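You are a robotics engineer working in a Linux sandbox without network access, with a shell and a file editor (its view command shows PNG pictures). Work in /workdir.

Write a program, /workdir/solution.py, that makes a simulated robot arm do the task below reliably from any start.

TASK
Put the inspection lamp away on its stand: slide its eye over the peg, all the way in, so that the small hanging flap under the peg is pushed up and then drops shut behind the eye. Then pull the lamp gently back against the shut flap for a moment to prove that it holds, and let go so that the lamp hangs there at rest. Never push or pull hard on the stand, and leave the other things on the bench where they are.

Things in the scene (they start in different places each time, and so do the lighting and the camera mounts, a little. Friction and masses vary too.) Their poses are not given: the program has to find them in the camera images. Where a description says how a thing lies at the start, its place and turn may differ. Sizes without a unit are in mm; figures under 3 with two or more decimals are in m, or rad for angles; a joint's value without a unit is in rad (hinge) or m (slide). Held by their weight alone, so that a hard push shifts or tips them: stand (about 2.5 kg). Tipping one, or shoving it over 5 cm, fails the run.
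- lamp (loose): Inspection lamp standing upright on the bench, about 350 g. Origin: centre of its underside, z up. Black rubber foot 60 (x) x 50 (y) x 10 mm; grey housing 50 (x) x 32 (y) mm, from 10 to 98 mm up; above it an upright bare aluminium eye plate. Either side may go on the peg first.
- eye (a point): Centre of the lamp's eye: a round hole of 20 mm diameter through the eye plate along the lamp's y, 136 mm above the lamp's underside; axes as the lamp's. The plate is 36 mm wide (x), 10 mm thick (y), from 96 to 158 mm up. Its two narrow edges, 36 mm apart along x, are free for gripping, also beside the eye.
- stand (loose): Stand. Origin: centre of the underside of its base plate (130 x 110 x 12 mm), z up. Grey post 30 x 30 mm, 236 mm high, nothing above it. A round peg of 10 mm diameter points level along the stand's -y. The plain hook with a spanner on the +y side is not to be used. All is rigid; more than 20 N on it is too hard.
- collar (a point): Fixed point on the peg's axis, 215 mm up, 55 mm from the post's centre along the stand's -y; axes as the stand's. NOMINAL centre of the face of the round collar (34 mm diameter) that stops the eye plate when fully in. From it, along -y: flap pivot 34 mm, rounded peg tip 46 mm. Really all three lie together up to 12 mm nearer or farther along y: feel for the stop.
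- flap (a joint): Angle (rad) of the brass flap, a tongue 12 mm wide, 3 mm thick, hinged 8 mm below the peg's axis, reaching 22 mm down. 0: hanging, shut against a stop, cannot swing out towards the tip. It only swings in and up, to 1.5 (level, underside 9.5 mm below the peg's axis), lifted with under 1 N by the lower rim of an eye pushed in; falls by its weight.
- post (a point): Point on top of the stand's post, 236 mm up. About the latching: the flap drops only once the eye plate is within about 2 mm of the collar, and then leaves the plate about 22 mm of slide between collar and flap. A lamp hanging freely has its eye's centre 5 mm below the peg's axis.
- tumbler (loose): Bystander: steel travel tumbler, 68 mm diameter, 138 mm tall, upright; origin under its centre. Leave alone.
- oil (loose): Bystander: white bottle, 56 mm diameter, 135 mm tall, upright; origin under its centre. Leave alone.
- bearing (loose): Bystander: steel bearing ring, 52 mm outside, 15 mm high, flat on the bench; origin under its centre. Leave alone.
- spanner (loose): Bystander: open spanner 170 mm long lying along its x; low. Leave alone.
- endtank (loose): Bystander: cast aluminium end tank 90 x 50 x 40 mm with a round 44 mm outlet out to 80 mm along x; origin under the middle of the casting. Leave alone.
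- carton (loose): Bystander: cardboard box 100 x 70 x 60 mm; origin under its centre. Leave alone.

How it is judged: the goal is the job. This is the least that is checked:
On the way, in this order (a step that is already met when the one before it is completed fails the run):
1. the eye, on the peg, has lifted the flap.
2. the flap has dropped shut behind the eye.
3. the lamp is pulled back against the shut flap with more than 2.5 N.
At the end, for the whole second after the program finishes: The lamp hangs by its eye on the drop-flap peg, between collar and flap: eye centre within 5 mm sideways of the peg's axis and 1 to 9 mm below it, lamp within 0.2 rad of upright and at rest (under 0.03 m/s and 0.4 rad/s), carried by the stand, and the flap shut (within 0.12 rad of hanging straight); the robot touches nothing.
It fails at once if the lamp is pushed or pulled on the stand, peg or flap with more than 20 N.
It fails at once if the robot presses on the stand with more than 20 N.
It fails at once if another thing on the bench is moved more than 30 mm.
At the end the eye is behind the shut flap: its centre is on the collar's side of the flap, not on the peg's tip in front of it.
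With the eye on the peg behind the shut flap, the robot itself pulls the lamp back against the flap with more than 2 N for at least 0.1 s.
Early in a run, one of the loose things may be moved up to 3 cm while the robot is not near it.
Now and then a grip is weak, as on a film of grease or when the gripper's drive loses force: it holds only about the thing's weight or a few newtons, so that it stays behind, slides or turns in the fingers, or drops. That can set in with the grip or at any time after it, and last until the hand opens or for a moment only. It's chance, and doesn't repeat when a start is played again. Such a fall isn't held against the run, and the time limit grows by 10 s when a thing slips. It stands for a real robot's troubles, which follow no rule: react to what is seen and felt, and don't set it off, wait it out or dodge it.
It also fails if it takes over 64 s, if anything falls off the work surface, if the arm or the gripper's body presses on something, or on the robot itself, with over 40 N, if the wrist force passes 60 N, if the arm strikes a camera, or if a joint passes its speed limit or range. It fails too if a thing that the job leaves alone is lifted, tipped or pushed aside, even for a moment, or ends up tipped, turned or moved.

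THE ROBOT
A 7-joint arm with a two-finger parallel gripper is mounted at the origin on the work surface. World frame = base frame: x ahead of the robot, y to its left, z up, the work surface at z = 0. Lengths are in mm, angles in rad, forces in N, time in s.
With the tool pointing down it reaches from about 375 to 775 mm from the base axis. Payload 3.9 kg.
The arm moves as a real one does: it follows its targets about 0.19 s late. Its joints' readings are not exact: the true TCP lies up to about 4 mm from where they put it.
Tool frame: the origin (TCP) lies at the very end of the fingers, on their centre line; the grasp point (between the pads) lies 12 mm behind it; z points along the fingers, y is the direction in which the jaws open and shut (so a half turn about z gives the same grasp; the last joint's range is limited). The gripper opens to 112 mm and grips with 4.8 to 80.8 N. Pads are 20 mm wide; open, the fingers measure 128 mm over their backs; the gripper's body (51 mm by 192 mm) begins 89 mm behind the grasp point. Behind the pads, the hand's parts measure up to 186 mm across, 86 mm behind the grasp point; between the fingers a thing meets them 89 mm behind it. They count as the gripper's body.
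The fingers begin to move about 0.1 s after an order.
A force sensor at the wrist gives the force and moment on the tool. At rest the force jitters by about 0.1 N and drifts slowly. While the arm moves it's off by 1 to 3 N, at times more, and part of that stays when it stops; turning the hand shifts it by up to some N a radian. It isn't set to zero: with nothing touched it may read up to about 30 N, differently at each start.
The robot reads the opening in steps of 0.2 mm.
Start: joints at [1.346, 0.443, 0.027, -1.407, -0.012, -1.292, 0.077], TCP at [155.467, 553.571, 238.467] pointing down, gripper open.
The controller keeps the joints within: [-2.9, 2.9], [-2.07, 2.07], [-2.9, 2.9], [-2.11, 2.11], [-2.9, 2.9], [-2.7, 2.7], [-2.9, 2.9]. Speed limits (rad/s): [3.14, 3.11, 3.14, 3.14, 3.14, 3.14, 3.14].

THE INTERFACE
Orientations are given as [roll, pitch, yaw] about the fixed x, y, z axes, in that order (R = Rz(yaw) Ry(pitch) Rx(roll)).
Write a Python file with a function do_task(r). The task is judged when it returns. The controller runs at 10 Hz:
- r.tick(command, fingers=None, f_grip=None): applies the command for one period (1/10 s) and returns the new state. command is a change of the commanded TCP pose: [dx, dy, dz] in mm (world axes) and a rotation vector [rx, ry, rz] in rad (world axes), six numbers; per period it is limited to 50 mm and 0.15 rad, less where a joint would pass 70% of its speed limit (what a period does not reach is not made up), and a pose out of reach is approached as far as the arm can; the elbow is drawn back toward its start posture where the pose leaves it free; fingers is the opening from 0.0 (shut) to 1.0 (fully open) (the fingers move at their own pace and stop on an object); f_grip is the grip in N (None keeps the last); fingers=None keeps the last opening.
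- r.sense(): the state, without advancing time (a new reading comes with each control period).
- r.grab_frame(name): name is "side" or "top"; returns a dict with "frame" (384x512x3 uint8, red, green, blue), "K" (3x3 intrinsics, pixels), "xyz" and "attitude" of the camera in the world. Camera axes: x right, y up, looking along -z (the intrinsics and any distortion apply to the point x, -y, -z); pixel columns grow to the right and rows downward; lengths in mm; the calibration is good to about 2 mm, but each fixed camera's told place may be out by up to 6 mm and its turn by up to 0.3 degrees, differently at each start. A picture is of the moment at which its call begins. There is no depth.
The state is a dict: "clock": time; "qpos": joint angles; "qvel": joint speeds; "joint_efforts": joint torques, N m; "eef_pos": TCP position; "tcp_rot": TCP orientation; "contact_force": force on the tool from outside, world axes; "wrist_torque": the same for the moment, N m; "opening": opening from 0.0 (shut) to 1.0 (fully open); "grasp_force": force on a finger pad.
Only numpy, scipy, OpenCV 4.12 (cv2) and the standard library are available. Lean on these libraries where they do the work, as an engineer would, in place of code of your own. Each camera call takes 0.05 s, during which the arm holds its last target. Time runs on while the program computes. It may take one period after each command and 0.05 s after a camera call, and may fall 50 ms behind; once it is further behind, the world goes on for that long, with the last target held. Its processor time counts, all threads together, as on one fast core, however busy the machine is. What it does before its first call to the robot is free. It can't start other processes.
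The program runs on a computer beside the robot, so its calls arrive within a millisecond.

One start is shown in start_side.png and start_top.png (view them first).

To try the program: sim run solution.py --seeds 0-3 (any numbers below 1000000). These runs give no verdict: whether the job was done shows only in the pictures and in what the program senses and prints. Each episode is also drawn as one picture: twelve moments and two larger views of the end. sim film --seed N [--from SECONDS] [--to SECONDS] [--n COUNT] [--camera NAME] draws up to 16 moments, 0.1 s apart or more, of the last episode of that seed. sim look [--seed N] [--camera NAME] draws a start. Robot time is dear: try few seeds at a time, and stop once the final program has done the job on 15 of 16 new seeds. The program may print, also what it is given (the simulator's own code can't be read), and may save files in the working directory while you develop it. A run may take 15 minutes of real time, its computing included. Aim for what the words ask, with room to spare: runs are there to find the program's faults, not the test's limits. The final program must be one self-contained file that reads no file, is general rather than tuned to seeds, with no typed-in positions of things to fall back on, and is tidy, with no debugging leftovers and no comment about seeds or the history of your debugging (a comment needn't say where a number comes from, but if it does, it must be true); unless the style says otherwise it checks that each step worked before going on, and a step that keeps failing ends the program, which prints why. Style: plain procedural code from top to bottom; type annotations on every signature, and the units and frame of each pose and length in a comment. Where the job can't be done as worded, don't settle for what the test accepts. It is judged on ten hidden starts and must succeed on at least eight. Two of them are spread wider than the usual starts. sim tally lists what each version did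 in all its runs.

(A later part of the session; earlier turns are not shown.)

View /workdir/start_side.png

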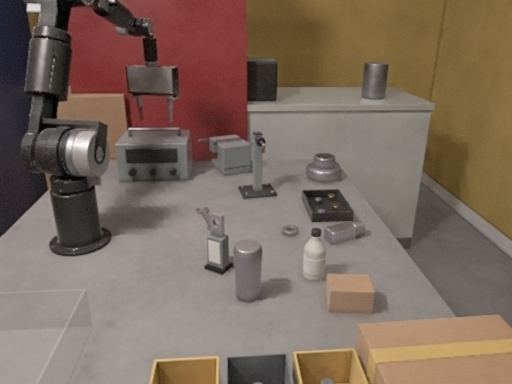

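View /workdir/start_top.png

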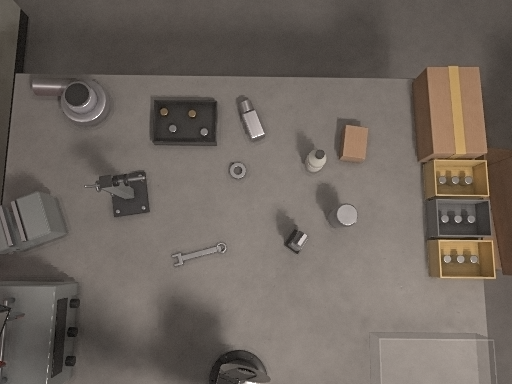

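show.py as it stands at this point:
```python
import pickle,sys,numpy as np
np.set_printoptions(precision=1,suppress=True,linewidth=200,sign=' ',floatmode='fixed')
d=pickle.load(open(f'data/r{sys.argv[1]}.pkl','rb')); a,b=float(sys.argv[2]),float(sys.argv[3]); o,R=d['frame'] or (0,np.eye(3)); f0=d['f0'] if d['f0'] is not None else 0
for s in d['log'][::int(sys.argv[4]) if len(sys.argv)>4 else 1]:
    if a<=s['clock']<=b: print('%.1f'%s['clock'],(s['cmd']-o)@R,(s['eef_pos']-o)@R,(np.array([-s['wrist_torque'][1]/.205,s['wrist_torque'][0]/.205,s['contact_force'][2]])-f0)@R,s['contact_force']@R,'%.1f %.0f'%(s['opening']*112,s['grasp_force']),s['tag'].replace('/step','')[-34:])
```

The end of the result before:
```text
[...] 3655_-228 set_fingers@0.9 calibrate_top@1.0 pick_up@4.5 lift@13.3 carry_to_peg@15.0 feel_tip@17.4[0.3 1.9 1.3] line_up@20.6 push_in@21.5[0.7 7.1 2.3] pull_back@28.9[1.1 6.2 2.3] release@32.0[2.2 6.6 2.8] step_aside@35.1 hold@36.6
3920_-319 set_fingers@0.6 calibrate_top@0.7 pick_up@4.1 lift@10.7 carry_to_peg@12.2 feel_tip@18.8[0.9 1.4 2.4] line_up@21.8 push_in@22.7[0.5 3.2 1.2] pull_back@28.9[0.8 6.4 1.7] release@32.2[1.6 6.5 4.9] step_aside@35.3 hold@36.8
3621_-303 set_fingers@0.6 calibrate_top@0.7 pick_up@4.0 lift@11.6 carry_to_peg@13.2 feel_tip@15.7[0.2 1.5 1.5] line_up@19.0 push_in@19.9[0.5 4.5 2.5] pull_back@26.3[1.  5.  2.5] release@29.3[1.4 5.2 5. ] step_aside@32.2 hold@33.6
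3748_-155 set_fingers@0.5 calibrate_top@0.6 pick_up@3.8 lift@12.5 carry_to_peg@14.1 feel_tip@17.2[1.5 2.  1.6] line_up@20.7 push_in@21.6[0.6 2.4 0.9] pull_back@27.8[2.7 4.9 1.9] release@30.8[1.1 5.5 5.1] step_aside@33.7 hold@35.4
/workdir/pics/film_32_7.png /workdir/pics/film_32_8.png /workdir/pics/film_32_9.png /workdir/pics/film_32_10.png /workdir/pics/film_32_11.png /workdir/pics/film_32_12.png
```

```bash
cd /workdir; python3 show.py 3655_-228 21.5 26; echo; python3 show.py 3655_-228 30.8 34.5; echo; python3 show.py 3520_-316 32.8 35.5; sim film --seed 9 --from 26 --to 39 --n 8 --camera top
```

View /workdir/pics/film_32_9.png

```text
21.5 [ 0.0 -9.1 -3.5] [ 0.3 -9.4  0.1] [-0.0 -0.1 -1.0] [-6.3 -1.1 -8.9] 35.5 60 push_in/glide
21.6 [ 0.0 -8.2 -3.5] [ 0.2 -9.3 -1.8] [-0.0 -0.1 -0.6] [-6.2 -1.2 -8.5] 35.5 60 push_in/glide
21.7 [ 0.0 -7.3 -3.5] [ 0.3 -8.8 -2.5] [-0.0 -0.1 -0.4] [-6.1 -1.0 -8.3] 35.5 60 push_in/glide
21.8 [ 0.0 -6.4 -3.5] [ 0.2 -8.3 -2.9] [-0.0 -0.1 -0.2] [-6.0 -0.9 -8.1] 35.5 60 push_in/glide
21.9 [ 0.0 -5.5 -3.5] [ 0.0 -7.8 -3.3] [-0.1 -0.1 -0.4] [-6.0 -0.9 -8.3] 35.5 60 push_in/glide
22.0 [ 0.0 -4.6 -3.5] [-0.1 -7.4 -3.6] [ 0.0 -0.0 -0.1] [-5.8 -1.4 -8.0] 35.5 60 push_in/glide
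22.1 [ 0.0 -3.7 -3.5] [-0.3 -6.9 -4.0] [ 0.0 -0.1 -0.2] [-5.7 -1.0 -8.1] 35.5 60 push_in/glide
22.2 [ 0.0 -2.8 -3.5] [-0.4 -6.5 -4.3] [ 0.0 -0.1 -0.4] [-6.0 -1.1 -8.3] 35.5 60 push_in/glide
22.3 [ 0.0 -1.9 -3.5] [-0.4 -5.3 -4.6] [-0.0 -0.1 -0.5] [-6.5 -1.1 -8.3] 35.5 60 push_in/glide
22.4 [ 0.0 -1.0 -3.5] [-0.3 -3.6 -4.9] [-0.0 -0.0 -0.2] [-5.7 -1.2 -8.1] 35.5 60 push_in/glide
22.5 [-0.0 -0.1 -3.5] [-0.2 -2.0 -5.2] [ 0.0 -0.1 -0.4] [-5.6 -1.1 -8.3] 35.5 60 push_in/glide
22.6 [-0.0  0.8 -3.5] [-0.1 -0.8 -4.7] [-0.0 -0.0 -0.1] [-5.9 -1.1 -7.9] 35.5 60 push_in/glide
22.7 [-0.0  1.7 -3.5] [ 0.1  0.2 -3.8] [ 0.0 -0.0 -0.2] [-6.3 -1.6 -8.1] 35.5 60 push_in/glide
22.8 [-0.0  2.6 -3.5] [ 0.2  1.2 -3.3] [-0.0 -0.1 -0.0] [-6.1 -1.6 -7.9] 35.5 60 push_in/glide
22.9 [-0.0  3.5 -3.5] [ 0.2  2.1 -3.0] [-0.0 -0.0 -0.6] [-6.4 -0.9 -8.4] 35.5 60 push_in/glide
23.0 [-0.0  4.4 -3.5] [ 0.2  3.0 -3.0] [-0.0 -0.1 -0.3] [-6.3 -1.3 -8.2] 35.5 60 push_in/glide
23.1 [-0.0  5.3 -3.5] [ 0.2  3.9 -2.9] [-0.1 -0.1 -0.1] [-6.4 -1.7 -7.9] 35.5 60 push_in/glide
23.2 [-0.0  6.2 -3.5] [ 0.2  4.8 -2.9] [-0.0 -0.1 -0.4] [-6.3 -1.1 -8.3] 35.5 60 push_in/glide
23.3 [-0.0  7.1 -3.5] [ 0.2  5.7 -2.9] [-0.1 -0.1 -0.3] [-5.9 -1.2 -8.2] 35.5 60 push_in/glide
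23.4 [-0.0  8.0 -3.5] [ 0.2  6.6 -2.9] [-0.1 -0.1 -0.4] [-5.9 -0.8 -8.3] 35.5 60 push_in/glide
23.5 [-0.0  8.9 -3.5] [ 0.2  7.5 -2.9] [-0.0 -0.0 -0.1] [-5.4 -1.4 -7.9] 35.5 60 push_in/glide
23.6 [-0.0  9.8 -3.5] [ 0.2  7.9 -2.8] [ 0.0 -1.9 -0.6] [-5.9 -3.1 -8.5] 35.5 60 push_in/glide
23.7 [-0.0 10.6 -3.5] [ 0.2  8.1 -2.8] [ 0.2 -3.9 -0.9] [-5.7 -5.0 -8.7] 35.5 60 push_in/glide
23.8 [ 0.0 10.8 -3.7] [ 0.2  8.4 -2.8] [ 0.4 -6.2 -0.9] [-5.5 -6.9 -8.8] 35.5 60 push_in/glide
23.9 [-0.0 10.2 -3.9] [ 0.1  8.6 -2.7] [ 0.3 -6.8 -0.6] [-5.6 -7.7 -8.5] 35.5 60 push_in/glide
24.0 [ 0.0  9.7 -4.1] [ 0.2  8.6 -2.8] [ 0.2 -6.9 -0.1] [-5.9 -7.7 -8.0] 35.5 60 push_in/glide
24.1 [-0.0  9.2 -4.3] [ 0.2  8.6 -2.9] [-0.1 -6.9  0.2] [-6.2 -7.8 -7.7] 35.5 60 push_in/glide
24.2 [ 0.0  8.6 -4.5] [ 0.2  8.7 -2.9] [-0.3 -7.0  0.3] [-6.1 -7.9 -7.6] 35.5 60 push_in/glide
24.3 [-0.0  8.1 -4.7] [ 0.3  8.7 -2.9] [-0.6 -7.0  0.6] [-6.5 -8.0 -7.3] 35.5 60 push_in/glide
24.4 [-0.8  7.5 -4.9] [ 0.3  8.7 -3.0] [-0.7 -7.1  1.1] [-6.7 -7.9 -6.8] 35.5 60 push_in/glide
24.5 [-0.9  7.0 -5.1] [ 0.1  9.6 -3.6] [-0.1 -0.4 -1.7] [-5.9 -1.8 -9.6] 35.5 60 push_in/glide
24.6 [-0.9  7.9 -5.1] [-0.0 10.3 -4.0] [ 0.0 -0.0 -1.2] [-5.7 -1.4 -9.1] 35.5 60 push_in/glide
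24.7 [-0.9  8.8 -5.2] [-0.0 10.3 -4.2] [ 0.0 -0.2  0.0] [-5.6 -1.6 -7.9] 35.5 60 push_in/glide
24.8 [-0.9  9.7 -5.2] [-0.2 10.1 -4.4] [-0.1 -0.0 -0.3] [-6.0 -1.2 -8.2] 35.5 60 push_in/glide
24.9 [-0.9 10.6 -5.2] [-0.5  9.8 -4.7] [-0.0 -0.1 -0.4] [-6.3 -1.4 -8.3] 35.5 60 push_in/glide
25.0 [-0.9 11.5 -5.2] [-0.7 10.1 -4.9] [-0.0  0.2 -0.4] [-6.0 -0.9 -8.2] 35.5 60 push_in/glide
25.1 [-0.9 12.4 -5.2] [-0.8 10.6 -5.1] [-0.0 -0.5 -0.5] [-6.1 -1.3 -8.3] 35.5 60 push_in/glide
25.2 [-0.9 13.3 -5.2] [-0.9 10.8 -4.8] [-0.0 -0.7 -0.6] [-6.0 -1.6 -8.5] 35.5 60 push_in/glide
25.3 [-0.9 14.2 -5.2] [-0.9 11.0 -4.6] [ 0.1 -0.8 -0.7] [-6.0 -1.8 -8.6] 35.5 60 push_in/glide
25.4 [-0.9 15.1 -5.2] [-1.0 11.1 -4.6] [ 0.2 -0.9 -0.7] [-5.8 -2.0 -8.5] 35.5 60 push_in/glide
25.5 [-0.9 16.0 -5.2] [-1.0 11.9 -4.6] [ 0.1 -2.3 -1.4] [-5.7 -3.1 -9.3] 35.5 60 push_in/glide
25.6 [-0.9 16.7 -6.0] [-1.0 13.4 -4.6] [ 0.5 -2.4 -0.9] [-5.2 -3.2 -8.8] 35.5 60 push_in/glide
25.7 [-0.1 17.3 -6.2] [-0.7 15.4 -5.0] [ 0.2 -1.2 -1.3] [-5.4 -2.6 -9.2] 35.5 60 push_in/glide
25.8 [-0.1 18.2 -6.2] [-0.4 17.0 -5.1] [-0.1 -0.7 -1.3] [-6.4 -1.5 -9.1] 35.5 60 push_in/glide
25.9 [-0.1 19.6 -6.3] [-0.2 18.1 -5.1] [-0.4 -0.7 -1.2] [-6.3 -1.8 -9.1] 35.5 60 push_in/glide

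30.8 [-0.1 23.2 -7.9] [ 0.2 24.1 -7.3] [-0.1 -0.0 -0.1] [-5.8 -1.2 -7.9] 35.5 60 pull_back/glide
30.9 [-0.1 22.9 -7.9] [ 0.1 23.7 -7.2] [-0.1 -0.1  0.1] [-5.8 -1.1 -7.8] 35.5 60 pull_back/glide
31.0 [-0.1 22.5 -7.9] [ 0.1 23.4 -7.3] [ 0.0  1.5 -0.4] [-5.8  0.6 -8.3] 35.5 60 pull_back/glide
31.1 [-0.1 23.1 -7.9] [ 0.1 23.4 -7.3] [ 0.1  2.0  0.1] [-5.9  0.8 -7.8] 35.5 60 pull_back/glide
31.2 [-0.1 23.0 -7.9] [ 0.1 23.4 -7.3] [ 0.0  2.1  0.0] [-5.9  1.0 -7.8] 35.5 60 pull_back
31.3 [-0.1 22.8 -7.9] [ 0.1 23.4 -7.3] [ 0.0  2.1  0.0] [-5.7  0.9 -7.8] 35.5 60 pull_back
31.4 [-0.1 22.7 -7.9] [ 0.1 23.4 -7.3] [ 0.1  2.1  0.2] [-5.9  1.1 -7.7] 35.5 60 pull_back
31.5 [-0.1 22.5 -7.9] [ 0.1 23.4 -7.3] [ 0.0  2.2  0.1] [-5.8  1.1 -7.7] 35.5 60 pull_back
31.6 [-0.1 22.4 -7.9] [ 0.1 23.3 -7.3] [ 0.4  5.1 -0.2] [-5.4  3.9 -8.0] 35.5 60 pull_back
31.7 [-0.1 22.4 -7.9] [ 0.1 23.1 -7.3] [ 0.8  5.8 -0.7] [-5.2  4.5 -8.5] 35.5 60 pull_back
31.8 [-0.1 22.4 -7.9] [ 0.1 23.0 -7.3] [ 1.0  6.1 -1.2] [-5.2  4.4 -9.1] 35.5 60 pull_back
31.9 [-0.1 22.4 -7.9] [ 0.1 23.0 -7.3] [ 1.1  6.2 -1.4] [-5.0  4.5 -9.3] 35.5 60 pull_back
32.0 [-0.2 23.0 -7.3] [ 0.1 23.0 -7.3] [ 1.1  6.2 -1.6] [-4.9  4.7 -9.5] 35.5 60 release/move
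32.1 [-0.2 24.1 -6.1] [ 0.1 23.0 -7.3] [ 1.1  6.2 -1.6] [-4.6  4.6 -9.5] 35.5 60 release/move
32.2 [-0.3 24.7 -5.5] [ 0.0 23.0 -7.2] [ 1.8  6.6 -2.8] [ -4.4   5.0 -10.6] 35.5 60 release/move
32.3 [-0.2 25.1 -5.6] [-0.2 23.1 -6.9] [ 1.8  6.4 -2.8] [ -4.4   4.9 -10.7] 35.5 60 release/move
32.4 [-0.2 26.1 -5.8] [-0.3 23.1 -6.8] [ 2.2  6.4 -2.5] [ -3.9   4.7 -10.4] 35.5 60 release/move
32.5 [-0.2 27.6 -6.2] [-0.3 23.0 -6.8] [ 2.1  6.4 -2.7] [ -4.1   5.0 -10.6] 35.5 60 release/move
32.6 [-0.2 29.3 -6.5] [-0.3 23.0 -6.8] [ 2.1  6.4 -2.7] [ -4.2   4.9 -10.6] 35.5 60 release/move
32.7 [-0.2 31.0 -6.9] [-0.2 23.4 -6.8] [ 1.3  3.9 -1.0] [-4.7  2.5 -8.9] 35.5 60 release/move
32.8 [-0.2 32.5 -7.2] [-0.1 24.5 -6.8] [-0.0 -0.2 -0.6] [-5.6 -1.5 -8.4] 35.5 60 release/move
32.9 [-0.2 33.5 -7.4] [ 0.2 27.1 -6.8] [-0.0 -0.1 -0.8] [-6.0 -1.6 -8.7] 35.5 60 release/move
33.0 [-0.3 33.9 -7.5] [-0.2 29.8 -7.4] [-0.0  0.1 -0.2] [-5.4 -0.8 -8.1] 35.5 60 release/move
33.1 [-0.3 33.9 -7.5] [-1.0 32.0 -8.2] [-0.0 -0.3  0.2] [-6.2 -1.7 -7.7] 35.5 60 release/settle
33.2 [-0.3 33.9 -7.5] [-0.7 32.9 -8.2] [-0.0 -0.1 -0.5] [-5.7 -1.7 -8.4] 35.5 60 release/settle
33.3 [-0.3 33.9 -7.5] [-0.5 33.7 -7.9] [ 0.0  0.0 -0.6] [-6.0 -1.3 -8.5] 35.5 60 release/settle
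33.4 [-0.3 33.9 -7.5] [-0.3 34.1 -7.4] [-0.0 -0.1 -0.5] [-6.2 -1.5 -8.4] 35.5 60 release/settle
33.5 [-0.3 33.9 -7.5] [-0.2 34.1 -7.1] [-0.1 -0.1 -0.6] [-6.0 -1.4 -8.4] 35.5 60 release/settle
33.6 [-0.3 33.9 -7.5] [-0.1 34.2 -7.0] [-0.0 -0.0 -0.5] [-5.8 -1.3 -8.4] 35.5 60 release/let_go/set_fingers
33.7 [-0.3 33.9 -7.5] [-0.0 34.2 -6.7] [-0.1  0.0  2.8] [-6.0 -1.3 -5.1] 37.6 0 release/let_go/hold
33.8 [-0.3 33.9 -7.5] [-0.0 34.2 -6.6] [-0.1  0.0  2.6] [-5.9 -1.4 -5.3] 37.9 0 release/let_go/hold
33.9 [-0.3 33.9 -7.5] [-0.0 34.2 -6.6] [-0.0  0.1  2.7] [-5.9 -1.4 -5.2] 38.1 0 release/let_go/hold
34.0 [-0.3 33.9 -7.5] [ 0.0 34.2 -6.5] [-0.1 -0.0  2.6] [-6.0 -1.3 -5.3] 38.1 0 release/let_go/hold
34.1 [-0.3 33.9 -7.5] [ 0.0 34.2 -6.6] [-0.1  0.0  2.6] [-6.1 -1.4 -5.3] 38.1 0 release/let_go/hold
34.2 [-0.3 33.9 -7.5] [ 0.0 34.2 -6.6] [-0.0  0.0  2.7] [-6.0 -1.5 -5.2] 38.1 0 release/let_go/set_fingers
34.3 [-0.3 33.9 -7.5] [ 0.2 34.2 -6.6] [-0.0  0.0  2.6] [-5.8 -1.4 -5.3] 45.7 0 release/let_go/hold
34.4 [-0.3 33.9 -7.5] [ 0.3 34.2 -6.5] [-0.1 -0.0  2.5] [-6.2 -1.4 -5.3] 57.5 0 release/let_go/hold

32.8 [-2.1 21.8 -4.7] [-2.0 23.2 -4.0] [-0.0  5.2 -0.7] [ 1.7 -2.3 -3.1] 35.5 60 pull_back
32.9 [-2.0 22.6 -4.7] [-2.0 23.1 -4.0] [ 0.2  5.5  0.2] [ 1.6 -1.9 -2.2] 35.5 60 release/move
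33.0 [-1.8 24.2 -4.7] [-2.0 23.1 -4.0] [ 0.2  5.6  0.4] [ 1.9 -1.9 -2.1] 35.5 60 release/move
33.1 [-1.8 25.0 -4.7] [-2.0 23.1 -4.1] [ 0.2  5.6  0.2] [ 1.7 -1.8 -2.3] 35.5 60 release/move
33.2 [-1.8 25.4 -4.8] [-2.0 23.1 -4.1] [ 0.2  5.6  0.1] [ 1.7 -1.9 -2.4] 35.5 60 release/move
33.3 [-1.8 26.4 -5.0] [-2.0 23.1 -4.0] [-0.6  5.4 -1.5] [ 1.0 -2.0 -4.0] 35.5 60 release/move
33.4 [-1.7 27.9 -5.3] [-1.8 23.2 -3.5] [-0.9  3.7 -6.6] [ 1.1 -3.4 -9.0] 35.5 60 release/move
33.5 [-1.7 29.6 -5.7] [-1.7 23.3 -3.1] [ -2.2   2.3 -10.5] [ -0.3  -4.9 -12.9] 35.5 60 release/move
33.6 [-1.7 31.3 -6.0] [-1.0 23.5 -3.2] [-2.3 -2.5 -5.8] [-0.9 -9.4 -8.2] 35.5 60 release/move
33.7 [-1.8 32.8 -6.4] [ 0.6 25.4 -3.3] [ 0.0 -0.5 -0.6] [ 1.4 -7.8 -3.1] 35.5 60 release/move
33.8 [-1.8 33.9 -6.6] [ 1.0 28.5 -3.3] [ 0.1 -0.1  0.6] [ 1.5 -7.4 -1.8] 35.5 60 release/move
33.9 [-1.8 34.3 -6.7] [-0.1 31.6 -4.4] [-0.1  0.0 -0.6] [ 0.9 -7.3 -3.1] 35.5 60 release/move
34.0 [-1.8 34.3 -6.7] [-0.9 33.5 -5.3] [-0.1  0.0 -0.4] [ 1.4 -7.0 -2.8] 35.5 60 release/settle
34.1 [-1.8 34.3 -6.7] [-1.2 34.3 -5.7] [-0.1 -0.0 -0.1] [ 1.4 -7.0 -2.5] 35.5 60 release/settle
34.2 [-1.8 34.3 -6.7] [-1.3 34.6 -5.9] [-0.0 -0.1  0.0] [ 1.5 -7.1 -2.4] 35.5 60 release/settle
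34.3 [-1.8 34.3 -6.7] [-1.3 34.7 -5.9] [-0.1 -0.1 -0.3] [ 1.4 -7.0 -2.7] 35.5 60 release/settle
34.4 [-1.8 34.3 -6.7] [-1.5 34.7 -5.9] [-0.1 -0.1 -0.2] [ 1.5 -6.9 -2.6] 35.5 60 release/settle
34.5 [-1.8 34.3 -6.7] [-1.6 34.6 -6.0] [ 0.0 -0.1 -0.2] [ 1.6 -7.0 -2.6] 35.5 60 release/settle
34.6 [-1.8 34.3 -6.7] [-1.7 34.6 -6.0] [ 0.0 -0.1 -0.2] [ 1.8 -6.8 -2.6] 35.5 60 release/settle
34.7 [-1.8 34.3 -6.7] [-1.7 34.6 -6.0] [-0.0 -0.1 -0.1] [ 1.8 -7.0 -2.5] 35.5 60 release/let_go/set_fingers
34.8 [-1.8 34.3 -6.7] [-1.4 34.8 -5.7] [ 0.0  0.1  3.5] [ 1.6 -7.1  1.1] 37.6 0 release/let_go/hold
34.9 [-1.8 34.3 -6.7] [-1.4 34.8 -5.7] [-0.1  0.0  3.0] [ 1.7 -6.9  0.6] 37.9 0 release/let_go/hold
35.0 [-1.8 34.3 -6.7] [-1.4 34.8 -5.7] [-0.0  0.0  3.0] [ 1.7 -6.9  0.6] 38.1 0 release/let_go/hold
35.1 [-1.8 34.3 -6.7] [-1.4 34.8 -5.7] [-0.0  0.0  3.1] [ 1.6 -6.9  0.7] 38.1 0 release/let_go/hold
35.2 [-1.8 34.3 -6.7] [-1.4 34.8 -5.7] [-0.1  0.0  3.1] [ 1.5 -7.3  0.7] 38.1 0 release/let_go/hold
35.3 [-1.8 34.3 -6.7] [-1.4 34.8 -5.7] [-0.0  0.0  3.0] [ 1.6 -7.1  0.5] 38.1 0 release/let_go/set_fingers
35.4 [-1.8 34.3 -6.7] [-1.4 34.8 -5.7] [-0.0 -0.0  3.2] [ 1.5 -7.1  0.8] 45.7 0 release/let_go/hold
35.5 [-1.8 34.3 -6.7] [-1.4 34.8 -5.7] [-0.0 -0.1  3.1] [ 1.6 -7.2  0.7] 57.5 0 release/let_go/hold
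picture: /workdir/pics/part_1_9.png
```

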